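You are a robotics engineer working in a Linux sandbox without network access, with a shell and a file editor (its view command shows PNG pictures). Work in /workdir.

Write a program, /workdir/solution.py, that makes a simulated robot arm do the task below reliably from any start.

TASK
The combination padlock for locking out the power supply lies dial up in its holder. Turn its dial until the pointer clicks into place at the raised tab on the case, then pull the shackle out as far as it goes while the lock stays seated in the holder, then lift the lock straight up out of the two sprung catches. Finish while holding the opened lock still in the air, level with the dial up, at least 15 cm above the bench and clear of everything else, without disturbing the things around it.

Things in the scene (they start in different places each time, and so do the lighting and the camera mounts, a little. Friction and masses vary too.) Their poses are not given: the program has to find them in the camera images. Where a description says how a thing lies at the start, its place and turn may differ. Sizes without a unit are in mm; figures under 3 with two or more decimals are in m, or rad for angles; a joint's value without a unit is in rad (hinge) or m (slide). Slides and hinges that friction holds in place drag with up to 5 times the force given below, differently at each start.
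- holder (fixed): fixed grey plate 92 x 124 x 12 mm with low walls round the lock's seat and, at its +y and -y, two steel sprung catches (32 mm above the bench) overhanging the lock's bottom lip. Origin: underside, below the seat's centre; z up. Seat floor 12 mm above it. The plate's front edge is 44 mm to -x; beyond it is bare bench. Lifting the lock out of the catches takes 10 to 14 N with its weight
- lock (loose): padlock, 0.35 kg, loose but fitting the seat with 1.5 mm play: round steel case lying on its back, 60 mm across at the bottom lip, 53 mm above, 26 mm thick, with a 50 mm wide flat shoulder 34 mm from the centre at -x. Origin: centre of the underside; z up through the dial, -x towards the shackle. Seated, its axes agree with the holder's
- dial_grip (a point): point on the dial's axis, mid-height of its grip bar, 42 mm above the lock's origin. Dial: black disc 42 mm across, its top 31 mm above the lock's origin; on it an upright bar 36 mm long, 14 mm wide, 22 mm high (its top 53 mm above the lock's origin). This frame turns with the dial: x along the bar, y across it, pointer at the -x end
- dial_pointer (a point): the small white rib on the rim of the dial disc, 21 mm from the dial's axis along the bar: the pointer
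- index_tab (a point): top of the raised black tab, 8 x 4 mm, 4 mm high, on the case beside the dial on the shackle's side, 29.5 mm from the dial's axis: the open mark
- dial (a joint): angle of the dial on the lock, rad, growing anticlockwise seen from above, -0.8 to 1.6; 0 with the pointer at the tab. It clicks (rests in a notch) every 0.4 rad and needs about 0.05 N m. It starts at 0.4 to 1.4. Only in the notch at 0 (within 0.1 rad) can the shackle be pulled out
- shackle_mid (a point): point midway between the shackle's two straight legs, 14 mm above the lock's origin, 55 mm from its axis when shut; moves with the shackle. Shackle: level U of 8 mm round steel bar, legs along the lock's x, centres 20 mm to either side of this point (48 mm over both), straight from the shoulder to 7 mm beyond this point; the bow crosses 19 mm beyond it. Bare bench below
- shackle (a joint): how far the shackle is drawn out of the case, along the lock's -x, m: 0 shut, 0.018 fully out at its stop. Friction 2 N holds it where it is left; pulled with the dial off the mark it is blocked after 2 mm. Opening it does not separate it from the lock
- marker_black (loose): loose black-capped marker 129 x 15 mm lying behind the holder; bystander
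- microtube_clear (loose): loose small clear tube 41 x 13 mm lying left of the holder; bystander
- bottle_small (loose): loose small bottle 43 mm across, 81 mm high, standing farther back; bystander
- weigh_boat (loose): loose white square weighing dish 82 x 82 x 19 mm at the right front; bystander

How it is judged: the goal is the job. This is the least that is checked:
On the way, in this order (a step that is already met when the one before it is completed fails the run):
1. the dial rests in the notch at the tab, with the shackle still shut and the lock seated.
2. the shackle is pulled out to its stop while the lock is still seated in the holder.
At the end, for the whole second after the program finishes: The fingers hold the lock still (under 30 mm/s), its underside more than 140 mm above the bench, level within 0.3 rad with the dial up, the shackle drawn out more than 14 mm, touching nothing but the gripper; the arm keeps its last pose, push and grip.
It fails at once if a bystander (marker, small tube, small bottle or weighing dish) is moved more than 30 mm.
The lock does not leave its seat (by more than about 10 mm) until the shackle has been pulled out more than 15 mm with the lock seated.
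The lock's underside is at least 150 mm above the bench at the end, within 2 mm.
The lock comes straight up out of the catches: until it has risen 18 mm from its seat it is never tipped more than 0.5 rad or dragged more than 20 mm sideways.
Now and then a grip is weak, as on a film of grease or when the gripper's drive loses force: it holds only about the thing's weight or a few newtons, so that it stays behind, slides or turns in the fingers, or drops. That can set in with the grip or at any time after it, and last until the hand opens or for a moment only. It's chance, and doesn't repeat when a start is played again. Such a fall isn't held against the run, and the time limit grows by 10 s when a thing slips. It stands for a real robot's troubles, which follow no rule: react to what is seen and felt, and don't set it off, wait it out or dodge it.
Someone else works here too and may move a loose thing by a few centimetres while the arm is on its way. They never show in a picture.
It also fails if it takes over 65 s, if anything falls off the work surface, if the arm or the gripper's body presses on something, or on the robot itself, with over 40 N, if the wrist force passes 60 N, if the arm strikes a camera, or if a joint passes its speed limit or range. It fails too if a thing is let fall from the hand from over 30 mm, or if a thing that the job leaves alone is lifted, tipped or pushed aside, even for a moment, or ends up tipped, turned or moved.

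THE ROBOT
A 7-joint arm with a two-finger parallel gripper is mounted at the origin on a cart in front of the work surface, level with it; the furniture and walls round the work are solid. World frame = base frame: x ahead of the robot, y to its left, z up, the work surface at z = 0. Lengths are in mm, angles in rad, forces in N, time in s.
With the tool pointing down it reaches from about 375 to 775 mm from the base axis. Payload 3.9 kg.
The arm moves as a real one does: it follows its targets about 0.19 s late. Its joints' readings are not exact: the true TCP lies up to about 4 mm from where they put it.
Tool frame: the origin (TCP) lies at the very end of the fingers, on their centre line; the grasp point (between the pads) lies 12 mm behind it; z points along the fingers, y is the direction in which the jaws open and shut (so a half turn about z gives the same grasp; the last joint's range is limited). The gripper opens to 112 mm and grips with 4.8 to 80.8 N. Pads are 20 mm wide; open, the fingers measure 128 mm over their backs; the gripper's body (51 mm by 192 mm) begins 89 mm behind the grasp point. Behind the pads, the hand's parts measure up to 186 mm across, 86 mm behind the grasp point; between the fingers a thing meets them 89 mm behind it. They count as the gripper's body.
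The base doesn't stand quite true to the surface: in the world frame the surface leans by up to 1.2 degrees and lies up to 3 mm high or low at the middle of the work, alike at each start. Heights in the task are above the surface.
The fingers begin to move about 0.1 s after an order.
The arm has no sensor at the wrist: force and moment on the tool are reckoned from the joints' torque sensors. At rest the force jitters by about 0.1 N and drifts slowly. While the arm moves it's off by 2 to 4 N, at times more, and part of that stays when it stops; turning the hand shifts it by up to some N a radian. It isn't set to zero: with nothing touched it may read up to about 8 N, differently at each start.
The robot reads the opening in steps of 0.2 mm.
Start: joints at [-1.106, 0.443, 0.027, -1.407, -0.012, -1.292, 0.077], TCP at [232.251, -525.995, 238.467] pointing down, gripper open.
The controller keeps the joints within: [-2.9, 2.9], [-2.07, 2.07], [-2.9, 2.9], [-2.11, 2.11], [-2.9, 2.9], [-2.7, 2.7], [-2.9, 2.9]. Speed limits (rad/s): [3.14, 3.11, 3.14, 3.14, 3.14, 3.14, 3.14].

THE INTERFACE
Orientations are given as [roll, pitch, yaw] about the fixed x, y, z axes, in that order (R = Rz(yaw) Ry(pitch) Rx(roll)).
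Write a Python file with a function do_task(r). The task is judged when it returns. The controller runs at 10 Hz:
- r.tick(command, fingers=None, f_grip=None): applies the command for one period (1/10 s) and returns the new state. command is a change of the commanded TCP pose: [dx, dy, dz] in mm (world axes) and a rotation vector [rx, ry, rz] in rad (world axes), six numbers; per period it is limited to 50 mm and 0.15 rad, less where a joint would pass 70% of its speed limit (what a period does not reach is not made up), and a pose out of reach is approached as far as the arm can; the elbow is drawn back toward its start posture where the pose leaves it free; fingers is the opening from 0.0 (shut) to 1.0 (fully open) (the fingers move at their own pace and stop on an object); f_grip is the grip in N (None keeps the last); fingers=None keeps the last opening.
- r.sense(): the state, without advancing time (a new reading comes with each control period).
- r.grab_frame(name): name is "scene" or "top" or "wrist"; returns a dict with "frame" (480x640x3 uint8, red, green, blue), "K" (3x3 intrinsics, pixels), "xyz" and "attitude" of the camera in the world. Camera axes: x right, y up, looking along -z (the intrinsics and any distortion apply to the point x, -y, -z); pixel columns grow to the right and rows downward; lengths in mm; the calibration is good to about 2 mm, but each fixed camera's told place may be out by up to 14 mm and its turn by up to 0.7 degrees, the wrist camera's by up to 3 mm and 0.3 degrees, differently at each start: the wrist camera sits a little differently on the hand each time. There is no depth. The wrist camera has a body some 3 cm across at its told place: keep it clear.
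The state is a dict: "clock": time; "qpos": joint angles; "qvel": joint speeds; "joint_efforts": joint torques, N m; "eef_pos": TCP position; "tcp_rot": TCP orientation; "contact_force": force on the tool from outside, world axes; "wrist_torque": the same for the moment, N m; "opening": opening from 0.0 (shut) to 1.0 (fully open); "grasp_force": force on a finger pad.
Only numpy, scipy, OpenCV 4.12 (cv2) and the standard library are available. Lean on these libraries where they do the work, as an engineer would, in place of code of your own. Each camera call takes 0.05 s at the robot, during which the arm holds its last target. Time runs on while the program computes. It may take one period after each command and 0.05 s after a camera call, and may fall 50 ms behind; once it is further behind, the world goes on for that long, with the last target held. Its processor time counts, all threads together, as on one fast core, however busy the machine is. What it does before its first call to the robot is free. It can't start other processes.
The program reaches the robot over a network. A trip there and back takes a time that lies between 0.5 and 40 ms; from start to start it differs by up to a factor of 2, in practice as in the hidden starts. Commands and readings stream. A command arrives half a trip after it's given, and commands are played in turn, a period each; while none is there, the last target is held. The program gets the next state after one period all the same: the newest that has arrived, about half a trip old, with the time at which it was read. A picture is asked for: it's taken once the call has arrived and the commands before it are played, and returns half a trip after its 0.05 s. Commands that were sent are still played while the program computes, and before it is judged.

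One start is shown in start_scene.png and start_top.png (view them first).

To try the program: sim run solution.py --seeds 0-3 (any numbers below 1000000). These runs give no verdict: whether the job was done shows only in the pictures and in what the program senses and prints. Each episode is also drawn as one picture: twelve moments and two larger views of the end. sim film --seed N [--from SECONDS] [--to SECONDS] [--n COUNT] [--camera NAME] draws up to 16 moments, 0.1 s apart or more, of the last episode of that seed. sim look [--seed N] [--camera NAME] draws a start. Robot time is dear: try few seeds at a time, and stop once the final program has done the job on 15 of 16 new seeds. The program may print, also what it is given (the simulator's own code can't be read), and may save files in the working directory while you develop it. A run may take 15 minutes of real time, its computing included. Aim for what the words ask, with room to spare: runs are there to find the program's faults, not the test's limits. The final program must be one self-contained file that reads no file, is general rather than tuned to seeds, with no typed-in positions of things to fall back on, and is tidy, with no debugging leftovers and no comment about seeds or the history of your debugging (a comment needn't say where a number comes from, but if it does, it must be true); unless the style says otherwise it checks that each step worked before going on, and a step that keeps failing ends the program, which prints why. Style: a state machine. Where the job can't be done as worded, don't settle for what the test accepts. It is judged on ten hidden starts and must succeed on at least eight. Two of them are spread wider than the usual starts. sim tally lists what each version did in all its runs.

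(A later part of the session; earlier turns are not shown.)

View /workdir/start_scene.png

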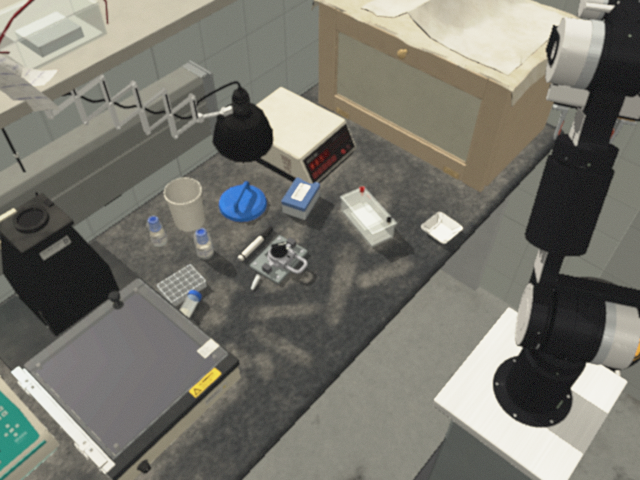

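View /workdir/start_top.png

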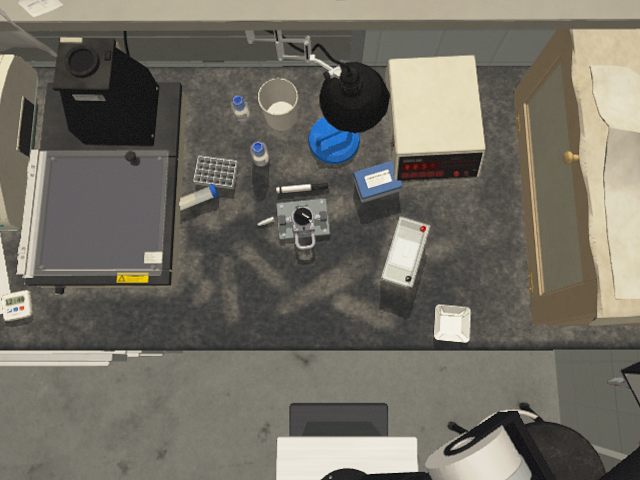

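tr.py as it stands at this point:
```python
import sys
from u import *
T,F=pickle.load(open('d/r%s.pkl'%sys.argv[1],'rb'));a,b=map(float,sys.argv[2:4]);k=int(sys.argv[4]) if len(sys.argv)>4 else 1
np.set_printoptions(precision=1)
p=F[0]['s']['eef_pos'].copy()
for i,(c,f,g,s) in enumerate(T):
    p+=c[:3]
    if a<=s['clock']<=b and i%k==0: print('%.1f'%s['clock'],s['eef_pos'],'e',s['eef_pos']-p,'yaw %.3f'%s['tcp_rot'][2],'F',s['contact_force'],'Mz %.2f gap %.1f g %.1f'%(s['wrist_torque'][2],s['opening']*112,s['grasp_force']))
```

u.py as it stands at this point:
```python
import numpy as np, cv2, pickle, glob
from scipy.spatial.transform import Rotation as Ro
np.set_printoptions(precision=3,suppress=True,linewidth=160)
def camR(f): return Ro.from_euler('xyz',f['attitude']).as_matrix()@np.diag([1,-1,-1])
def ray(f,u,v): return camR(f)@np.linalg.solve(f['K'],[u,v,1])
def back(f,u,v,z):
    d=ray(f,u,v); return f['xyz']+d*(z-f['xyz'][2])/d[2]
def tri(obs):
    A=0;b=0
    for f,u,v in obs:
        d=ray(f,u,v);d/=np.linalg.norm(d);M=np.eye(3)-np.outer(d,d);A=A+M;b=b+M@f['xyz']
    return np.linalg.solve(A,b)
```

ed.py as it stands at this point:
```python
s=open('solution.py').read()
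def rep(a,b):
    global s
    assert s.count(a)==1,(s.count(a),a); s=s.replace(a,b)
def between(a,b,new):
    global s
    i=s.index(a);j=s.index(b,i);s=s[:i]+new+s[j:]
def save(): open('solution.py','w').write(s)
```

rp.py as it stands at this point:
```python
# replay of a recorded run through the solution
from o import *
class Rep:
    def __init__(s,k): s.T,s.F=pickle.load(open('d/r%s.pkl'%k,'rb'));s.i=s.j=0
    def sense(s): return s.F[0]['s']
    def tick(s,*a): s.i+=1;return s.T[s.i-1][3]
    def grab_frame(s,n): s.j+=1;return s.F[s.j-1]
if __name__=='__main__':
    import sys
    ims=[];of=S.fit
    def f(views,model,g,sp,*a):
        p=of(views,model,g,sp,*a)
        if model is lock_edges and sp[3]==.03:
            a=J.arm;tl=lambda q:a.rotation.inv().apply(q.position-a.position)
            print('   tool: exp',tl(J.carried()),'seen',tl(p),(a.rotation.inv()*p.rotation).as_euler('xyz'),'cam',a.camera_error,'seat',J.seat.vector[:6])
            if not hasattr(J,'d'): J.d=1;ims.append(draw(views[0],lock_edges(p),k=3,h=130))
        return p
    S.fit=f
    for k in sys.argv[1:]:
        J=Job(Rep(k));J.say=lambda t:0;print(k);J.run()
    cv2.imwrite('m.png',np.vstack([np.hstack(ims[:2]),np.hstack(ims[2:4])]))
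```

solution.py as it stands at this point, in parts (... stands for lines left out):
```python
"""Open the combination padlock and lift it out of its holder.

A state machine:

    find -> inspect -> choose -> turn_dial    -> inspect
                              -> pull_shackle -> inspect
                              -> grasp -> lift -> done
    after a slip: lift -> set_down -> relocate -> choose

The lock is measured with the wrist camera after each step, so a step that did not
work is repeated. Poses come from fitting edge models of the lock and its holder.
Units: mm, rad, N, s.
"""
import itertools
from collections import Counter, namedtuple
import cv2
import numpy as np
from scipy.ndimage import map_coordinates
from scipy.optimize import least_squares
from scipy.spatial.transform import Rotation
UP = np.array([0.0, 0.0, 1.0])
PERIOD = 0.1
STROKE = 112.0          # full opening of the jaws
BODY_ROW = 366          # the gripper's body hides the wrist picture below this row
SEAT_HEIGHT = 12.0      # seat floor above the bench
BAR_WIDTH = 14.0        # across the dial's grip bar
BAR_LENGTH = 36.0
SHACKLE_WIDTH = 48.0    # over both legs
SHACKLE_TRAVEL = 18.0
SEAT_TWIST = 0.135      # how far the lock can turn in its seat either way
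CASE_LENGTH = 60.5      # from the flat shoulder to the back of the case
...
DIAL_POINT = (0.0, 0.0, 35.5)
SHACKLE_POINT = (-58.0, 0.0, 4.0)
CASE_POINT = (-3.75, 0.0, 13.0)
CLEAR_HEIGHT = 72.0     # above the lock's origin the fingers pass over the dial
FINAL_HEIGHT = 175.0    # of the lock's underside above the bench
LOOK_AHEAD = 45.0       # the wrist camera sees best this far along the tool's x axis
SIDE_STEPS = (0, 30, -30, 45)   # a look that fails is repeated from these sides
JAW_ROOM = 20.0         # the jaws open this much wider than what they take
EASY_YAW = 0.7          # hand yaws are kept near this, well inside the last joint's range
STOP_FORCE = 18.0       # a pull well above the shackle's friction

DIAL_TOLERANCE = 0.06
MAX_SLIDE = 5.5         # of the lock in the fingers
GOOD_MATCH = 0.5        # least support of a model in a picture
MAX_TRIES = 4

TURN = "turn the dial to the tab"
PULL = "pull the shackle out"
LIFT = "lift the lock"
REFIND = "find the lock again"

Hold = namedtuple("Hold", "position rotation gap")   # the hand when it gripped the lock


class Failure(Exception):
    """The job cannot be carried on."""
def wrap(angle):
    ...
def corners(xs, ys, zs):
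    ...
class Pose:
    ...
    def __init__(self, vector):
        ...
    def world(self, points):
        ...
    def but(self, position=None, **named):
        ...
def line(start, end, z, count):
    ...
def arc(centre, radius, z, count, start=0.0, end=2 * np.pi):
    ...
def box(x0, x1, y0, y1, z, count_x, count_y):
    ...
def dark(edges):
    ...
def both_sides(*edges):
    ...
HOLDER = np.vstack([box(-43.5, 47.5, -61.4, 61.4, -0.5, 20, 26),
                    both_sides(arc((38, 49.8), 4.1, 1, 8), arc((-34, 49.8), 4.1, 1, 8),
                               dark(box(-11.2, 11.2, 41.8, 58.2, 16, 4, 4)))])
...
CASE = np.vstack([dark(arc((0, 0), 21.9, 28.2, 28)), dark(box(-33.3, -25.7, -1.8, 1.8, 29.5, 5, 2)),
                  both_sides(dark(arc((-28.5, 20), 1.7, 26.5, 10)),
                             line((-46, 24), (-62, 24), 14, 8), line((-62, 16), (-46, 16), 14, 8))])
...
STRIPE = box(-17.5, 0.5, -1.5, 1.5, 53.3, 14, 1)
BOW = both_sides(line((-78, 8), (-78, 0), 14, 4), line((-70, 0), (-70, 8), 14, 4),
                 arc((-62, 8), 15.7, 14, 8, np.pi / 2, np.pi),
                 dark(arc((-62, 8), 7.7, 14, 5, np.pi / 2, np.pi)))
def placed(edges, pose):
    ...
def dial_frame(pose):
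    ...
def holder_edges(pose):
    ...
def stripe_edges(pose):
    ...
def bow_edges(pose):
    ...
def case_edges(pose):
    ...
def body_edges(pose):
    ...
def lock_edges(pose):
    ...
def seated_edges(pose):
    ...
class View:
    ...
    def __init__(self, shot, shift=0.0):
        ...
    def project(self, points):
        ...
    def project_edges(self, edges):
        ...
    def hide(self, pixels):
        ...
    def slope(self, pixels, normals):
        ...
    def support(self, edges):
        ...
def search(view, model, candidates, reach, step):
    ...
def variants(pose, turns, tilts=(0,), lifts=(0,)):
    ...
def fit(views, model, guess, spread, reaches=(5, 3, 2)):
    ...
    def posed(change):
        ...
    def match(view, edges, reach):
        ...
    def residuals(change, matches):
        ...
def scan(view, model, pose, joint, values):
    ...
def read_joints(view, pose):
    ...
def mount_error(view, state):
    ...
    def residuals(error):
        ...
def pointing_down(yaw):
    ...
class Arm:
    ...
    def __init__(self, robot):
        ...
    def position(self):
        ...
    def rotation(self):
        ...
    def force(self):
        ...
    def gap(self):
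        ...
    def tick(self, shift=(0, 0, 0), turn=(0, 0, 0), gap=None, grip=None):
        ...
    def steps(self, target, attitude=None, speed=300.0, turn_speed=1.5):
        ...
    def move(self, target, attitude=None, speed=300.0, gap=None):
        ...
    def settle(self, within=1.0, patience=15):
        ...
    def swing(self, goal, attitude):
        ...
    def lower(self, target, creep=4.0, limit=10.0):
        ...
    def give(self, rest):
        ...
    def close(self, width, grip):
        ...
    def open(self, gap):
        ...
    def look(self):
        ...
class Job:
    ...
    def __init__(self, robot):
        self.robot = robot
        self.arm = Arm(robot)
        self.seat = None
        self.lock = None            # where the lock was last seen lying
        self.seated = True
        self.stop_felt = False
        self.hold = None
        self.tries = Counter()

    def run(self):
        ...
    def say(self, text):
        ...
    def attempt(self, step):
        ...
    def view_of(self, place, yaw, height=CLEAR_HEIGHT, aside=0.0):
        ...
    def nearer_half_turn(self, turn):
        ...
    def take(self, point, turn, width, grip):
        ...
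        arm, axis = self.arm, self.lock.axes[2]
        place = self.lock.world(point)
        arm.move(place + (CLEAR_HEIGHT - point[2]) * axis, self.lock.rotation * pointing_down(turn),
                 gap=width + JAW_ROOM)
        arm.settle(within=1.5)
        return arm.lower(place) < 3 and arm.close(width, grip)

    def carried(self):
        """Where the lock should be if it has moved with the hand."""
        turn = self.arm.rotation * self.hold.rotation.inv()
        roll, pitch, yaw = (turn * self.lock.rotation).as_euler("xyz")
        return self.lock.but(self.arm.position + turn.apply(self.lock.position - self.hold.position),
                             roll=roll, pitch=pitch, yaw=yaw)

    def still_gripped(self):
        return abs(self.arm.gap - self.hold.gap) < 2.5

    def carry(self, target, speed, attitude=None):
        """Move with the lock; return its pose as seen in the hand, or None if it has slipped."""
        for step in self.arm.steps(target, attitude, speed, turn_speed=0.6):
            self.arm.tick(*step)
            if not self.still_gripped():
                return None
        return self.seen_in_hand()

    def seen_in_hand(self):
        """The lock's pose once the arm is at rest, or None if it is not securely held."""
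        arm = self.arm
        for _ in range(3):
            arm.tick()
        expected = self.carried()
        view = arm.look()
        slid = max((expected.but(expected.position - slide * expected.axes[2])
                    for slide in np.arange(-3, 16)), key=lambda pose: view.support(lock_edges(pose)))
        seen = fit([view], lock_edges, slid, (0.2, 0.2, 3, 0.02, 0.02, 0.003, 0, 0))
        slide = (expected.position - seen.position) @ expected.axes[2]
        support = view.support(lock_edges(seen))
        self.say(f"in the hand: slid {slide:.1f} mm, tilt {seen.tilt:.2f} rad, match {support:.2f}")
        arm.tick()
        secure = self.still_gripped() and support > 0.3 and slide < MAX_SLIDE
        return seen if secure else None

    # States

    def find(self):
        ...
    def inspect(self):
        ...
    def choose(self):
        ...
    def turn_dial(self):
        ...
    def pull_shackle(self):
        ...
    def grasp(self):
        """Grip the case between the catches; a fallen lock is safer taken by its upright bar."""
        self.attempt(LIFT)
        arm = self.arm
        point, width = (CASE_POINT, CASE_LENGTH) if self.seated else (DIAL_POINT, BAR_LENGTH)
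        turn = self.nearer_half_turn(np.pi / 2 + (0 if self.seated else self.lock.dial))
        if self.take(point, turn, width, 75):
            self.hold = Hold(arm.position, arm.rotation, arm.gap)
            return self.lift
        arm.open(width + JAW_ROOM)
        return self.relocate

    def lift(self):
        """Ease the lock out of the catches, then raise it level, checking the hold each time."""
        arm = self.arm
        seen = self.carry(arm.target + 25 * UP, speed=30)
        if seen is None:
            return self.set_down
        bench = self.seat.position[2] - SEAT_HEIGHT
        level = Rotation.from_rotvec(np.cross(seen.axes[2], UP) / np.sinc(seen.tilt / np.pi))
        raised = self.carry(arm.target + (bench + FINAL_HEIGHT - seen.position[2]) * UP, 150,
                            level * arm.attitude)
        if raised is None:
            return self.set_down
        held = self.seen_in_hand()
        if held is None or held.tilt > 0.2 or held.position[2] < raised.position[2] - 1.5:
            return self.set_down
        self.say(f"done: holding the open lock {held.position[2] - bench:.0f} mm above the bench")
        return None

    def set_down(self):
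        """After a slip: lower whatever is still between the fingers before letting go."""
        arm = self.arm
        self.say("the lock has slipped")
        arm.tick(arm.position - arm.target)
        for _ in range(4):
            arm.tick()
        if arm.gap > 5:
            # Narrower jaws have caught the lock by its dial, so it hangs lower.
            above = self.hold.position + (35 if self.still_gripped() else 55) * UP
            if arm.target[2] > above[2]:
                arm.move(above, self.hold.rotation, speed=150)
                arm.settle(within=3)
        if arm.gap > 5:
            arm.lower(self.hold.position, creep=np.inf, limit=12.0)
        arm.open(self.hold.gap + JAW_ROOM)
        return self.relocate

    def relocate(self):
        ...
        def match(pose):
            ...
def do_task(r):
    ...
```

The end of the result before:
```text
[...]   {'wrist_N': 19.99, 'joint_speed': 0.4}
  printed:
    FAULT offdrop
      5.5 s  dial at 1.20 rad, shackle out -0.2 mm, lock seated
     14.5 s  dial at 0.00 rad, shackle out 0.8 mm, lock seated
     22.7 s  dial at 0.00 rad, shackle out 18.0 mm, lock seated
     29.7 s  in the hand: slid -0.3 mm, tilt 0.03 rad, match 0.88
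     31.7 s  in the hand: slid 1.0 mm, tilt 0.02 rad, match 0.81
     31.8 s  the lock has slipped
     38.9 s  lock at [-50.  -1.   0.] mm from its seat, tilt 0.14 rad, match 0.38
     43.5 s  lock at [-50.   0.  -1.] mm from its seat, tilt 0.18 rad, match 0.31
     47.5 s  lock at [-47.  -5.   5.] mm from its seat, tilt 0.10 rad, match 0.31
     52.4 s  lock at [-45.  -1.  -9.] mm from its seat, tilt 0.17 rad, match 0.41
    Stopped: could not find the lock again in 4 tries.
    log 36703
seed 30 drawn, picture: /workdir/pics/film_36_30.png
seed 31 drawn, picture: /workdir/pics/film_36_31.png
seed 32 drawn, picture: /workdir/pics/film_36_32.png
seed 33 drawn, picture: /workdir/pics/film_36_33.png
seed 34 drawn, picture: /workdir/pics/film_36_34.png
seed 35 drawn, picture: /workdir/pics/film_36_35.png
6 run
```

```bash
cd /workdir; python3 tr.py 37292 26.6 28.4; python3 tr.py 37097 28.6 29.4; python3 tr.py 35673 30.8 32.6 2; python3 -c "
from u import *
L=lambda k:[f['frame'][...,::-1] for f in pickle.load(open('d/r%d.pkl'%k,'rb'))[1]]
a=L(35673);b=L(36703)
cv2.imwrite('m.png',np.vstack([np.hstack(a[-3:]),np.hstack(b[-8:-5])]))"
```

View /workdir/m.png

```text
26.6 [601.  214.   30.9] e [-0.1 -0.6  0.2] yaw 1.485 F [-12.9   1.2   0.3] Mz 0.14 gap 60.1 g 15.0
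26.7 [601.  214.1  31. ] e [-0.1 -0.6  0.2] yaw 1.485 F [-13.8   0.7  -0.7] Mz 0.17 gap 60.1 g 15.0
26.8 [601.4 214.3  31.2] e [ 0.3 -0.3  0.4] yaw 1.485 F [-13.4   1.2  -1.1] Mz 0.14 gap 60.1 g 14.1
26.9 [601.4 214.4  31.2] e [ 0.3 -0.2  0.4] yaw 1.485 F [-13.7   1.2  -1. ] Mz 0.12 gap 60.1 g 14.1
27.0 [601.5 214.5  31.2] e [ 0.3 -0.2  0.5] yaw 1.485 F [-14.3   1.4  -1.2] Mz 0.08 gap 60.1 g 14.1
27.1 [601.5 214.5  31.2] e [ 0.4 -0.1  0.1] yaw 1.485 F [-14.7   1.6  -0.8] Mz 0.05 gap 60.1 g 14.1
27.2 [601.5 214.6  31.3] e [ 0.4 -0.  -0.8] yaw 1.485 F [-14.3   1.5  -1.5] Mz 0.11 gap 60.1 g 14.1
27.3 [601.5 214.7  31.8] e [ 0.4  0.1 -1.9] yaw 1.485 F [-13.4   2.1  -1.5] Mz 0.06 gap 60.1 g 14.1
27.4 [601.4 214.6  32.3] e [ 0.3 -0.  -3.4] yaw 1.485 F [-12.9   2.   -1.7] Mz 0.10 gap 60.1 g 14.1
27.5 [601.3 214.4  32.8] e [ 0.2 -0.2 -5.3] yaw 1.485 F [-11.1   2.3  -3.9] Mz 0.07 gap 59.4 g 75.0
27.6 [601.2 214.1  33.4] e [ 0.1 -0.6 -7.2] yaw 1.485 F [-9.5  1.9 -7.7] Mz 0.13 gap 59.4 g 75.0
27.7 [601.1 214.   34.2] e [ 0.  -0.7 -9.1] yaw 1.485 F [-8.   2.7 -8.7] Mz 0.06 gap 59.4 g 75.0
27.8 [601.  213.5  36.8] e [-0.1 -1.2 -9.1] yaw 1.485 F [-7.6  1.  -7.6] Mz 0.18 gap 59.4 g 75.0
27.9 [599.2 212.9  39.9] e [-1.9 -1.7 -8.5] yaw 1.484 F [-13.1   0.2  -4.3] Mz 0.08 gap 59.4 g 75.0
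28.0 [599.4 212.9  43.7] e [-1.7 -1.7 -7.1] yaw 1.485 F [-12.4  -1.5  -3.4] Mz 0.21 gap 59.4 g 75.0
28.1 [600.6 214.5  47.7] e [-0.5 -0.2 -5.1] yaw 1.485 F [-13.2   2.3  -5.1] Mz 0.07 gap 59.4 g 75.0
28.2 [600.8 215.   50.7] e [-0.3  0.3 -3.7] yaw 1.486 F [-11.1   1.   -4.4] Mz 0.19 gap 59.4 g 75.0
28.3 [600.9 214.7  52.9] e [-0.2  0.1 -2.5] yaw 1.486 F [-10.8   1.6  -3.8] Mz 0.07 gap 59.4 g 75.0
28.6 [616.6  92.6  28. ] e [ 0.4 -0.3  0.5] yaw 1.896 F [-4.4  1.  -2.3] Mz -0.48 gap 60.1 g 15.2
28.8 [616.5  92.5  28.1] e [ 0.3 -0.3  0.2] yaw 1.896 F [-4.2  1.1 -2.4] Mz -0.48 gap 60.1 g 15.2
28.9 [616.5  92.6  28.2] e [ 0.3 -0.2 -0.6] yaw 1.896 F [-4.2  0.9 -2.5] Mz -0.47 gap 60.1 g 15.2
29.0 [616.5  92.6  28.6] e [ 0.3 -0.2 -1.9] yaw 1.896 F [-3.8  1.2 -3.2] Mz -0.48 gap 60.1 g 15.2
29.1 [616.4  92.5  29. ] e [ 0.2 -0.2 -3.4] yaw 1.896 F [-2.9  1.4 -3.1] Mz -0.43 gap 60.1 g 15.2
29.2 [616.2  92.7  29.4] e [ 0.   0.  -5.4] yaw 1.896 F [-1.3  1.5 -7.5] Mz -0.40 gap 59.7 g 70.0
29.3 [616.2  92.5  30. ] e [-0.  -0.2 -7.3] yaw 1.896 F [  0.3   1.8 -10.6] Mz -0.41 gap 59.7 g 70.0
29.4 [616.   92.8  30.7] e [-0.2  0.1 -9.3] yaw 1.896 F [  1.6   2.1 -11.2] Mz -0.35 gap 59.7 g 70.0
30.9 [516.3  78.8  87.5] e [ -0.    0.4 -27.2] yaw 1.495 F [-0.9  1.4 -2. ] Mz -0.08 gap 59.7 g 74.9
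31.1 [516.4  79.2 113. ] e [  0.    0.8 -29. ] yaw 1.494 F [-2.1  0.5 -2.3] Mz 0.04 gap 59.7 g 74.9
31.3 [516.4  79.3 139.9] e [  0.    0.9 -26.5] yaw 1.494 F [-2.7 -0.3 -1.5] Mz 0.15 gap 60.4 g 4.8
31.5 [516.5  78.9 164.3] e [  0.2   0.5 -19.6] yaw 1.494 F [-1.2  0.5 -0.6] Mz 0.02 gap 59.4 g 74.9
31.7 [516.6  78.4 182. ] e [ 0.2 -0.  -8.7] yaw 1.495 F [ 0.4  2.  -0.2] Mz -0.22 gap 59.4 g 74.9
31.9 [516.5  78.2 189.7] e [ 0.1 -0.2 -0.9] yaw 1.495 F [-1.7  2.1 -1.7] Mz -0.12 gap 59.4 g 74.9
32.1 [516.3  78.1 191. ] e [-0.  -0.4  0.3] yaw 1.495 F [-1.7  1.7 -1.9] Mz -0.08 gap 59.4 g 74.9
32.4 [516.4  78.  191.2] e [ 0.1 -0.4  0.5] yaw 1.495 F [-1.7  1.7 -2. ] Mz -0.09 gap 59.4 g 74.9
```

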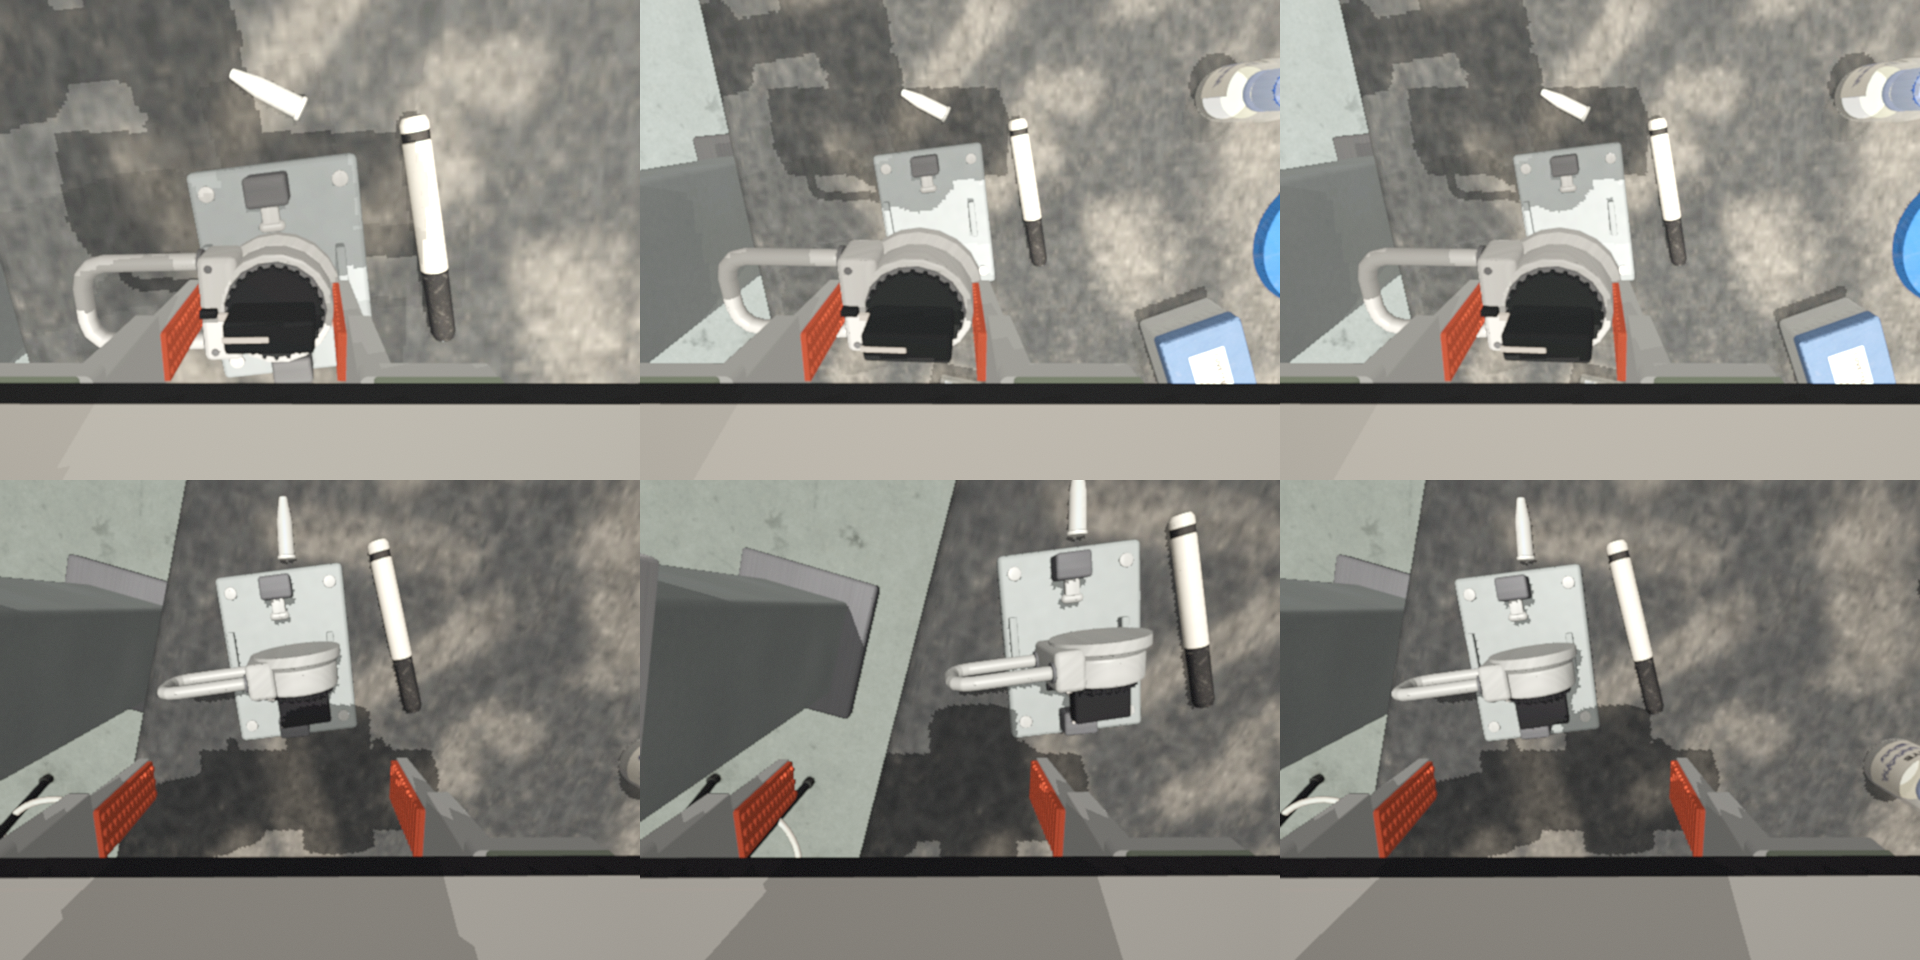

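```bash
cd /workdir; cat > e6.py <<'E'
from ed import *
between("    def carried(self):","    def still_gripped",'''    def carried(self, slide=0.0, swivel=0.0):
        """The lock's pose in the hand, had it slid down the pads and swivelled between them."""
        arm, hold = self.arm, self.hold
        pivot = np.array([0.0, 0.0, -6.0])
        turn = arm.rotation * Rotation.from_rotvec([0, swivel, 0]) * hold.rotation.inv()
        lever = self.lock.position - hold.position - hold.rotation.apply(pivot)
        roll, pitch, yaw = (turn * self.lock.rotation).as_euler("xyz")
        return self.lock.but(arm.position + arm.rotation.apply(pivot + [0, 0, slide]) + turn.apply(lever),
                             roll=roll, pitch=pitch, yaw=yaw)

''')
between("    def carry(self","    # States",'''    def carry(self, target, speed, attitude=None):
        """Move with the lock; tell whether it stayed between the jaws."""
        for step in self.arm.steps(target, attitude, speed, turn_speed=0.6) + [()] * 3:
            self.arm.tick(*step)
            if not self.still_gripped():
                return False
        return True

    def check_hold(self, max_slide):
        """Measure the lock in the hand; tell whether it is securely held."""
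        view = self.arm.look()
        slide, swivel = max(itertools.product(np.arange(-3, 12.1, 1.5), np.linspace(-0.48, 0.48, 17)),
                            key=lambda moved: view.support(lock_edges(self.carried(*moved))))
        loose = 1 + 15 * abs(swivel)
        self.held = fit([view], lock_edges, self.carried(slide, swivel),
                        (0.2 * loose, 0.2 * loose, 3, 0.02, 0.02, 0.003 * loose, 0, 0))
        slide = self.carried(0, swivel).position[2] - self.held.position[2]
        support = view.support(lock_edges(self.held))
        self.say(f"in the hand: slid {slide:.1f} mm, tilt {self.held.tilt:.2f} rad, match {support:.2f}")
        self.arm.tick()
        return self.still_gripped() and support > GOOD_MATCH and slide < max_slide and abs(swivel) < 0.4

''')
between("    def lift(self):","    def set_down",'''    def unseat(self):
        """Ease the lock straight up out of the catches."""
        if self.carry(self.arm.target + 25 * UP, speed=30) and self.check_hold(max_slide=4.5):
            return self.hoist
        return self.set_down

    def hoist(self):
        """Raise the lock to its final height and level it."""
        self.attempt(LEVEL)
        arm, held = self.arm, self.held
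        level = Rotation.from_rotvec(np.cross(held.axes[2], UP) / np.sinc(held.tilt / np.pi))
        goal = arm.target + (FINAL_HEIGHT - self.height()) * UP
        if not (self.carry(goal, 150, level * arm.attitude) and self.check_hold(max_slide=7.0)):
            return self.set_down
        if self.held.tilt > 0.12 or self.height() < FINAL_HEIGHT - 12:
            return self.hoist
        return self.confirm

    def confirm(self):
        """Make sure that the lock is not creeping out of the fingers."""
        before = self.height()
        for _ in range(2):
            self.arm.tick()
        if not self.check_hold(max_slide=8.0) or self.height() < before - 2 or self.held.tilt > 0.18:
            return self.set_down
        self.say(f"done: holding the open lock {self.height():.0f} mm above the bench")
        return None

''')
rep("return self.lift\n","self.tries[LEVEL] = 0\n            return self.unseat\n")
rep("    def still_gripped(self):",'''    def height(self):
        """Of the held lock's underside above the bench."""
        return self.held.position[2] - self.seat.position[2] + SEAT_HEIGHT

    def still_gripped(self):''')
rep("        self.hold = None\n","        self.hold = None\n        self.held = None            # where the lock was last seen in the hand\n")
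rep("MAX_SLIDE = 5.5         # of the lock in the fingers\n","")
rep('REFIND = "','LEVEL = "hold the lock level"\nREFIND = "')
rep("grasp -> lift -> done","grasp -> unseat -> hoist -> confirm")
rep("after a slip: lift -> set_down","after a slip of the lock: set_down")
rep('''    def search_placeholder''','') if 0 else None
rep('REFIND = "find the lock again"','REFIND = "find the lock lying dial up"')
save()
E
python3 e6.py; rm d/claim*; (cat solution.py wrap.txt fault.txt; echo "MODES=['slide']") > dev.py; sim run dev.py --seeds 34-36 | sed 's/peaks (.*): //'; cat solution.py wrap.txt drop.txt > dev.py;  sim run dev.py --seeds 37-39 | sed 's/peaks (.*): //'
```

```text
seed 34: ran (45.22 s, 1.68 s of it while the program computed)
  {'wrist_N': 17.69, 'joint_speed': 0.4}
  printed:
    FAULT slide
      5.1 s  dial at 1.20 rad, shackle out 0.2 mm, lock seated
     14.8 s  dial at 0.01 rad, shackle out 0.0 mm, lock seated
     23.1 s  dial at 0.01 rad, shackle out 18.5 mm, lock seated
     30.0 s  in the hand: slid 1.3 mm, tilt 0.03 rad, match 0.87
     31.4 s  the lock has slipped
     36.0 s  lock at [-2.  1.  7.] mm from its seat, tilt 0.25 rad, match 0.98
     36.0 s  dial at -0.01 rad, shackle out 18.0 mm, lock out of its seat
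     41.3 s  in the hand: slid 0.6 mm, tilt 0.25 rad, match 0.98
     43.3 s  in the hand: slid 1.0 mm, tilt 0.01 rad, match 0.97
     43.7 s  in the hand: slid 1.1 mm, tilt 0.01 rad, match 0.97
     43.9 s  done: holding the open lock 174 mm above the bench
    log 35673
seed 35: ran (33.5 s, 0.25 s of it while the program computed)
  {'wrist_N': 19.99, 'joint_speed': 0.4}
  printed:
    FAULT slide
      5.5 s  dial at 1.20 rad, shackle out -0.2 mm, lock seated
     14.5 s  dial at 0.00 rad, shackle out 0.8 mm, lock seated
     22.7 s  dial at 0.00 rad, shackle out 18.0 mm, lock seated
     29.6 s  in the hand: slid -0.2 mm, tilt 0.03 rad, match 0.88
     31.6 s  in the hand: slid 0.7 mm, tilt 0.05 rad, match 0.85
     32.0 s  in the hand: slid 0.7 mm, tilt 0.05 rad, match 0.85
     32.2 s  done: holding the open lock 174 mm above the bench
    log 36703
seed 36: ran (45.76 s, 1.51 s of it while the program computed)
  {'wrist_N': 19.7, 'joint_speed': 0.41}
  printed:
    FAULT slide
      5.8 s  dial at 1.20 rad, shackle out 0.2 mm, lock seated
     14.9 s  dial at 0.00 rad, shackle out 0.2 mm, lock seated
     22.8 s  dial at 0.01 rad, shackle out 18.2 mm, lock seated
     30.3 s  in the hand: slid 2.8 mm, tilt 0.02 rad, match 0.94
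     31.7 s  the lock has slipped
     36.1 s  lock at [ -0. -10.   8.] mm from its seat, tilt 0.24 rad, match 0.94
     36.1 s  dial at 0.00 rad, shackle out 17.5 mm, lock out of its seat
     41.9 s  in the hand: slid 1.9 mm, tilt 0.21 rad, match 0.98
     43.9 s  in the hand: slid 2.0 mm, tilt 0.01 rad, match 0.79
     44.3 s  in the hand: slid 2.1 mm, tilt 0.00 rad, match 0.78
     44.4 s  done: holding the open lock 174 mm above the bench
    log 36225
seed 34 drawn, picture: /workdir/pics/film_39_34.png
seed 35 drawn, picture: /workdir/pics/film_39_35.png
seed 36 drawn, picture: /workdir/pics/film_39_36.png
3 run
seed 37: ran (46.87 s, 1.52 s of it while the program computed)
  {'wrist_N': 19.48, 'joint_speed': 0.4}
  printed:
      6.8 s  dial at 0.46 rad, shackle out 0.5 mm, lock seated
     14.5 s  dial at 0.00 rad, shackle out 0.0 mm, lock seated
     22.6 s  dial at 0.00 rad, shackle out 18.0 mm, lock seated
     29.5 s  in the hand: slid 0.3 mm, tilt 0.03 rad, match 0.90
    DROP at 77.53744400467967 30.275
     30.6 s  the lock has slipped
     36.9 s  lock at [ 3. -4.  9.] mm from its seat, tilt 0.24 rad, match 0.93
     36.9 s  dial at 0.00 rad, shackle out 18.2 mm, lock out of its seat
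     43.0 s  in the hand: slid 2.1 mm, tilt 0.22 rad, match 0.97
     45.0 s  in the hand: slid 1.8 mm, tilt 0.00 rad, match 0.99
     45.4 s  in the hand: slid 2.0 mm, tilt 0.00 rad, match 0.98
     45.5 s  done: holding the open lock 174 mm above the bench
    log 37099
seed 38: ran (45.48 s, 1.55 s of it while the program computed)
  {'wrist_N': 18.32, 'joint_speed': 0.46}
  printed:
      5.3 s  dial at 0.80 rad, shackle out 0.8 mm, lock seated
     13.6 s  dial at 0.00 rad, shackle out 0.5 mm, lock seated
     21.8 s  dial at 0.00 rad, shackle out 18.8 mm, lock seated
     28.6 s  in the hand: slid -0.6 mm, tilt 0.02 rad, match 0.90
    DROP at 112.84269844361174 29.7083
     29.9 s  the lock has slipped
     36.2 s  lock at [ 1. -6.  9.] mm from its seat, tilt 0.24 rad, match 0.96
     36.2 s  dial at 0.00 rad, shackle out 17.8 mm, lock out of its seat
     41.6 s  in the hand: slid 2.5 mm, tilt 0.22 rad, match 1.00
     43.6 s  in the hand: slid 2.2 mm, tilt 0.01 rad, match 0.93
     44.0 s  in the hand: slid 2.4 mm, tilt 0.00 rad, match 0.93
     44.2 s  done: holding the open lock 174 mm above the bench
    log 34428
seed 39: ran (46.96 s, 1.66 s of it while the program computed)
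  {'wrist_N': 18.75, 'joint_speed': 0.45}
  printed:
      5.8 s  dial at 0.80 rad, shackle out 0.2 mm, lock seated
     13.8 s  dial at 0.01 rad, shackle out 0.2 mm, lock seated
     22.0 s  dial at 0.01 rad, shackle out 18.2 mm, lock seated
     29.0 s  in the hand: slid 0.3 mm, tilt 0.03 rad, match 0.92
    DROP at 153.54612434721497 30.35
     30.6 s  the lock has slipped
     37.3 s  lock at [  1. -10.   9.] mm from its seat, tilt 0.24 rad, match 0.89
     37.3 s  dial at 0.00 rad, shackle out 17.8 mm, lock out of its seat
     43.1 s  in the hand: slid 3.2 mm, tilt 0.22 rad, match 0.98
     45.1 s  in the hand: slid 1.9 mm, tilt 0.02 rad, match 0.99
     45.4 s  in the hand: slid 2.1 mm, tilt 0.01 rad, match 0.99
     45.6 s  done: holding the open lock 175 mm above the bench
    log 36908
seed 37 drawn, picture: /workdir/pics/film_42_37.png
seed 38 drawn, picture: /workdir/pics/film_42_38.png
seed 39 drawn, picture: /workdir/pics/film_42_39.png
3 run
```

```bash
cd /workdir; cat > t5.py <<'E'
from rp import *
im=cv2.imread('m.png')[:480,1280:,::-1].copy()
R=Rep(35673);J=Job(R);st=J.find
while st!=J.hoist: st=st()
R.j-=1;R.F[R.j]['frame']=im;print('rolled frame:',J.check_hold(7))
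E
python3 t5.py | tail -2; python3 -m pyflakes solution.py 2>&1 | head; awk 'length>110' solution.py; sed -n 1,66p solution.py; sed -n '/^class Job/,$p' solution.py
```

```text
 30.2 s  in the hand: slid 1.7 mm, tilt 0.21 rad, match 0.89
rolled frame: True
        self.say(f"lock at {offset.round()} mm from its seat, tilt {lock.tilt:.2f} rad, match {match(lock):.2f}")
"""Open the combination padlock and lift it out of its holder.

A state machine:

    find -> inspect -> choose -> turn_dial    -> inspect
                              -> pull_shackle -> inspect
                              -> grasp -> unseat -> hoist -> confirm
    after a slip of the lock: set_down -> relocate -> choose

The lock is measured with the wrist camera after each step, so a step that did not
work is repeated. Poses come from fitting edge models of the lock and its holder.
Units: mm, rad, N, s.
"""
import itertools
from collections import Counter, namedtuple

import cv2
import numpy as np
from scipy.ndimage import map_coordinates
from scipy.optimize import least_squares
from scipy.spatial.transform import Rotation

UP = np.array([0.0, 0.0, 1.0])
PERIOD = 0.1
STROKE = 112.0          # full opening of the jaws
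BODY_ROW = 366          # the gripper's body hides the wrist picture below this row

SEAT_HEIGHT = 12.0      # seat floor above the bench
BAR_WIDTH = 14.0        # across the dial's grip bar
BAR_LENGTH = 36.0
SHACKLE_WIDTH = 48.0    # over both legs
SHACKLE_TRAVEL = 18.0
SEAT_TWIST = 0.135      # how far the lock can turn in its seat either way
CASE_LENGTH = 60.5      # from the flat shoulder to the back of the case

# Places of the TCP in the lock's frame.
DIAL_POINT = (0.0, 0.0, 35.5)
SHACKLE_POINT = (-58.0, 0.0, 4.0)
CASE_POINT = (-3.75, 0.0, 13.0)
CLEAR_HEIGHT = 72.0     # above the lock's origin the fingers pass over the dial
FINAL_HEIGHT = 175.0    # of the lock's underside above the bench

LOOK_AHEAD = 45.0       # the wrist camera sees best this far along the tool's x axis
SIDE_STEPS = (0, 30, -30, 45)   # a look that fails is repeated from these sides
JAW_ROOM = 20.0         # the jaws open this much wider than what they take
EASY_YAW = 0.7          # hand yaws are kept near this, well inside the last joint's range
STOP_FORCE = 18.0       # a pull well above the shackle's friction

DIAL_TOLERANCE = 0.06
GOOD_MATCH = 0.5        # least support of a model in a picture
MAX_TRIES = 4

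TURN = "turn the dial to the tab"
PULL = "pull the shackle out"
LIFT = "lift the lock"
LEVEL = "hold the lock level"
REFIND = "find the lock lying dial up"

Hold = namedtuple("Hold", "position rotation gap")   # the hand when it gripped the lock


class Failure(Exception):
    """The job cannot be carried on."""


def wrap(angle):
class Job:
    """Each state is a method that returns the next state, or None when the job is done."""

    def __init__(self, robot):
        self.robot = robot
        self.arm = Arm(robot)
        self.seat = None
        self.lock = None            # where the lock was last seen lying
        self.seated = True
        self.stop_felt = False
        self.hold = None
        self.held = None            # where the lock was last seen in the hand
        self.tries = Counter()

    def run(self):
        state = self.find
        while state is not None:
            state = state()

    # Helpers

    def say(self, text):
        print(f"{self.arm.state['clock']:5.1f} s  {text}")

    def attempt(self, step):
        self.tries[step] += 1
        if self.tries[step] > MAX_TRIES:
            raise Failure(f"could not {step} in {MAX_TRIES} tries")

    def view_of(self, place, yaw, height=CLEAR_HEIGHT, aside=0.0):
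        """Rise, bring the wrist camera over a place with the jaws open, and take a picture."""
        arm = self.arm
        attitude = pointing_down(yaw)
        goal = place + attitude.apply([-LOOK_AHEAD, aside, -height])
        if goal[2] - arm.target[2] > 5:
            arm.move(np.r_[arm.target[:2], goal[2]], speed=200)
        arm.move(goal, attitude, gap=STROKE)
        arm.open(STROKE)
        arm.settle(within=3)
        return arm.look()

    def nearer_half_turn(self, turn):
        """Of the two hand turns that give the same grasp, the one easier on the wrist."""
        return min((turn, turn - np.pi), key=lambda t: abs(wrap(self.lock.yaw + t - EASY_YAW)))

    def take(self, point, turn, width, grip):
        """Grip the lock at a point, the hand turned against its x axis; tell whether it worked."""
        arm, axis = self.arm, self.lock.axes[2]
        place = self.lock.world(point)
        arm.move(place + (CLEAR_HEIGHT - point[2]) * axis, self.lock.rotation * pointing_down(turn),
                 gap=width + JAW_ROOM)
        arm.settle(within=1.5)
        return arm.lower(place) < 3 and arm.close(width, grip)

    def carried(self, slide=0.0, swivel=0.0):
        """The lock's pose in the hand, had it slid down the pads and swivelled between them."""
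        arm, hold = self.arm, self.hold
        pivot = np.array([0.0, 0.0, -6.0])
        turn = arm.rotation * Rotation.from_rotvec([0, swivel, 0]) * hold.rotation.inv()
        lever = self.lock.position - hold.position - hold.rotation.apply(pivot)
        roll, pitch, yaw = (turn * self.lock.rotation).as_euler("xyz")
        return self.lock.but(arm.position + arm.rotation.apply(pivot + [0, 0, slide]) + turn.apply(lever),
                             roll=roll, pitch=pitch, yaw=yaw)

    def height(self):
        """Of the held lock's underside above the bench."""
        return self.held.position[2] - self.seat.position[2] + SEAT_HEIGHT

    def still_gripped(self):
        return abs(self.arm.gap - self.hold.gap) < 2.5

    def carry(self, target, speed, attitude=None):
        """Move with the lock; tell whether it stayed between the jaws."""
        for step in self.arm.steps(target, attitude, speed, turn_speed=0.6) + [()] * 3:
            self.arm.tick(*step)
            if not self.still_gripped():
                return False
        return True

    def check_hold(self, max_slide):
        """Measure the lock in the hand; tell whether it is securely held."""
        view = self.arm.look()
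        slide, swivel = max(itertools.product(np.arange(-3, 12.1, 1.5), np.linspace(-0.48, 0.48, 17)),
                            key=lambda moved: view.support(lock_edges(self.carried(*moved))))
        loose = 1 + 15 * abs(swivel)
        self.held = fit([view], lock_edges, self.carried(slide, swivel),
                        (0.2 * loose, 0.2 * loose, 3, 0.02, 0.02, 0.003 * loose, 0, 0))
        slide = self.carried(0, swivel).position[2] - self.held.position[2]
        support = view.support(lock_edges(self.held))
        self.say(f"in the hand: slid {slide:.1f} mm, tilt {self.held.tilt:.2f} rad, match {support:.2f}")
        self.arm.tick()
        return self.still_gripped() and support > GOOD_MATCH and slide < max_slide and abs(swivel) < 0.4

    # States

    def find(self):
        """Find the holder in the top picture, go there and find it in the wrist picture."""
        view = View(self.robot.grab_frame("top"))
        middle = view.centre + view.R[:, 2] * (SEAT_HEIGHT - view.centre[2]) / view.R[2, 2]
        guess = Pose(np.r_[middle, np.zeros(5)])
        seat = search(view, seated_edges, variants(guess, np.linspace(-1.5, 1.5, 31)), 380, 2.5)[0]
        seat = fit([view], seated_edges, seat, (5, 5, 0, 0, 0, 0.1, 0, 0), (2, 1))
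        if view.support(seated_edges(seat)) < GOOD_MATCH:
            raise Failure("the top camera does not show the lock in its holder")
        self.arm.swing(seat.world((-LOOK_AHEAD, 0, 0)), pointing_down(seat.yaw))
        for aside in SIDE_STEPS:
            view = self.view_of(seat.position, seat.yaw, CLEAR_HEIGHT + 8, aside)
            found = search(view, seated_edges, variants(seat, np.linspace(-0.09, 0.09, 7)), 60, 1.5)[0]
            found = fit([view], seated_edges, found, (3, 3, 5, 0.005, 0.005, 0.05, 0, 0), (6, 4, 2))
            if view.support(seated_edges(found)) > GOOD_MATCH:
                self.seat = self.lock = found
                return self.inspect
        raise Failure("the wrist camera does not show the lock in its holder")

    def inspect(self):
        """Measure the lock in its seat."""
        repeats = max(self.tries[TURN], self.tries[PULL], 1) - 1
        view = self.view_of(self.seat.position, self.lock.yaw, aside=SIDE_STEPS[repeats])
        self.seat = fit([view], holder_edges, self.seat, (3, 3, 3, 0, 0, 0.03, 0, 0))
        lock = search(view, case_edges, variants(self.seat, np.linspace(-0.28, 0.28, 15)), 5, 1.0)[0]
        lock = read_joints(view, fit([view], case_edges, lock, (2, 2, 0, 0, 0, 0.06, 0, 0), (3, 2)))
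        if min(view.support(case_edges(lock)), view.support(stripe_edges(lock))) < GOOD_MATCH:
            return self.relocate
        self.lock, self.seated = lock, True
        return self.choose

    def choose(self):
        """Go on to the first step that the measured lock still needs."""
        lock = self.lock
        self.say(f"dial at {lock.dial:.2f} rad, shackle out {lock.shackle:.1f} mm, "
                 f"lock {'seated' if self.seated else 'out of its seat'}")
        if not self.seated:
            if lock.shackle < SHACKLE_TRAVEL - 4:
                raise Failure("the lock lies out of its seat with the shackle not out")
            return self.grasp
        shut = lock.shackle < 4 or not self.tries[PULL]
        if shut and abs(lock.dial) > DIAL_TOLERANCE:
            return self.turn_dial
        if lock.shackle < SHACKLE_TRAVEL - 1.5 or not self.stop_felt:
            return self.pull_shackle
        return self.grasp

    def turn_dial(self):
        self.attempt(TURN)
        arm, lock = self.arm, self.lock
        if self.take(DIAL_POINT, lock.dial, BAR_WIDTH, 30):
            # The dial drags the case round as far as the seat allows, so the hand turns
            # that much further. A small correction allows only for the drag already seen.
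            way, twist = -np.sign(lock.dial), wrap(lock.yaw - self.seat.yaw)
            drag = SEAT_TWIST if abs(lock.dial) > 0.25 else min(SEAT_TWIST, abs(twist))
            goal = lock.rotation * pointing_down(way * max(0.0, drag - way * twist))
            rest = arm.force
            for _, turn in arm.steps(arm.target, goal, turn_speed=0.8):
                arm.tick(arm.give(rest), turn)
            for _ in range(4):
                arm.tick(arm.give(rest))
        arm.open(BAR_WIDTH + JAW_ROOM)
        return self.inspect

    def pull_shackle(self):
        self.attempt(PULL)
        arm, lock = self.arm, self.lock
        self.stop_felt = False
        if self.take(SHACKLE_POINT, 0, SHACKLE_WIDTH, 35):
            out, left = -lock.axes[0], SHACKLE_TRAVEL - lock.shackle
            rest, start = arm.force, arm.position
            for _ in range(60):
                travel = (arm.position - start) @ out
                self.stop_felt = (rest - arm.force) @ out > STOP_FORCE
                if self.stop_felt or travel > SHACKLE_TRAVEL + 7:
                    break
                arm.tick(out * (1.6 if travel < left - 4 else 0.8))
            arm.tick(out * ((arm.position - arm.target) @ out))
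            arm.tick()
        arm.open(SHACKLE_WIDTH + JAW_ROOM)
        return self.inspect

    def grasp(self):
        """Grip the case between the catches; a fallen lock is safer taken by its upright bar."""
        self.attempt(LIFT)
        arm = self.arm
        point, width = (CASE_POINT, CASE_LENGTH) if self.seated else (DIAL_POINT, BAR_LENGTH)
        turn = self.nearer_half_turn(np.pi / 2 + (0 if self.seated else self.lock.dial))
        if self.take(point, turn, width, 75):
            self.hold = Hold(arm.position, arm.rotation, arm.gap)
            self.tries[LEVEL] = 0
            return self.unseat
        arm.open(width + JAW_ROOM)
        return self.relocate

    def unseat(self):
        """Ease the lock straight up out of the catches."""
        if self.carry(self.arm.target + 25 * UP, speed=30) and self.check_hold(max_slide=4.5):
            return self.hoist
        return self.set_down

    def hoist(self):
        """Raise the lock to its final height and level it."""
        self.attempt(LEVEL)
        arm, held = self.arm, self.held
        level = Rotation.from_rotvec(np.cross(held.axes[2], UP) / np.sinc(held.tilt / np.pi))
        goal = arm.target + (FINAL_HEIGHT - self.height()) * UP
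        if not (self.carry(goal, 150, level * arm.attitude) and self.check_hold(max_slide=7.0)):
            return self.set_down
        if self.held.tilt > 0.12 or self.height() < FINAL_HEIGHT - 12:
            return self.hoist
        return self.confirm

    def confirm(self):
        """Make sure that the lock is not creeping out of the fingers."""
        before = self.height()
        for _ in range(2):
            self.arm.tick()
        if not self.check_hold(max_slide=8.0) or self.height() < before - 2 or self.held.tilt > 0.18:
            return self.set_down
        self.say(f"done: holding the open lock {self.height():.0f} mm above the bench")
        return None

    def set_down(self):
        """After a slip: lower whatever is still between the fingers before letting go."""
        arm = self.arm
        self.say("the lock has slipped")
        arm.tick(arm.position - arm.target)
        for _ in range(4):
            arm.tick()
        if arm.gap > 5:
            # Narrower jaws have caught the lock by its dial, so it hangs lower.
            above = self.hold.position + (35 if self.still_gripped() else 55) * UP
            if arm.target[2] > above[2]:
                arm.move(above, self.hold.rotation, speed=150)
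                arm.settle(within=3)
        if arm.gap > 5:
            arm.lower(self.hold.position, creep=np.inf, limit=12.0)
        arm.open(self.hold.gap + JAW_ROOM)
        return self.relocate

    def relocate(self):
        """Find the lock however it lies round the holder, from two sides."""
        self.attempt(REFIND)
        yaw = self.arm.attitude.as_euler("xyz")[2]
        first = self.view_of(self.seat.position, yaw, 130, SIDE_STEPS[self.tries[REFIND] - 1])
        guess = self.seat.but(dial=self.lock.dial, shackle=self.lock.shackle)
        guess = search(first, lock_edges, variants(guess, np.linspace(-np.pi, np.pi, 64)), 150, 2.0)[0]
        guesses = search(first, lock_edges, variants(guess, np.linspace(-0.2, 0.2, 5),
                                                     np.linspace(-0.6, 0.6, 7), (-6, 12)), 20, 2.0)
        views = [first, self.view_of(guess.position, yaw, 100, -50)]
        spread = (5, 5, 10, 0.15, 0.15, 0.1, 0.05, 1)

        def match(pose):
            return np.mean([view.support(lock_edges(pose)) for view in views])

        fits = [fit(views, lock_edges, fit([first], lock_edges, pose, spread, (5, 3)), spread, (8, 4, 2))
                for pose in guesses[:6]]
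        lock = read_joints(views[1], max(fits, key=match))
        offset = self.seat.axes @ (lock.position - self.seat.position)
        self.say(f"lock at {offset.round()} mm from its seat, tilt {lock.tilt:.2f} rad, match {match(lock):.2f}")
        if match(lock) < GOOD_MATCH:
            return self.relocate
        self.tries[REFIND] = 0
        if lock.tilt > 0.9:
            raise Failure("the lock has fallen on its side")
        self.seated = np.linalg.norm(offset) < 5 and lock.tilt < 0.08
        if self.seated:
            lock = lock.but(lock.position - offset[2] * UP, roll=self.seat.roll, pitch=self.seat.pitch)
        self.lock = lock
        return self.choose


def do_task(r):
    try:
        Job(r).run()
    except Failure as failure:
        print(f"Stopped: {failure}.")
```

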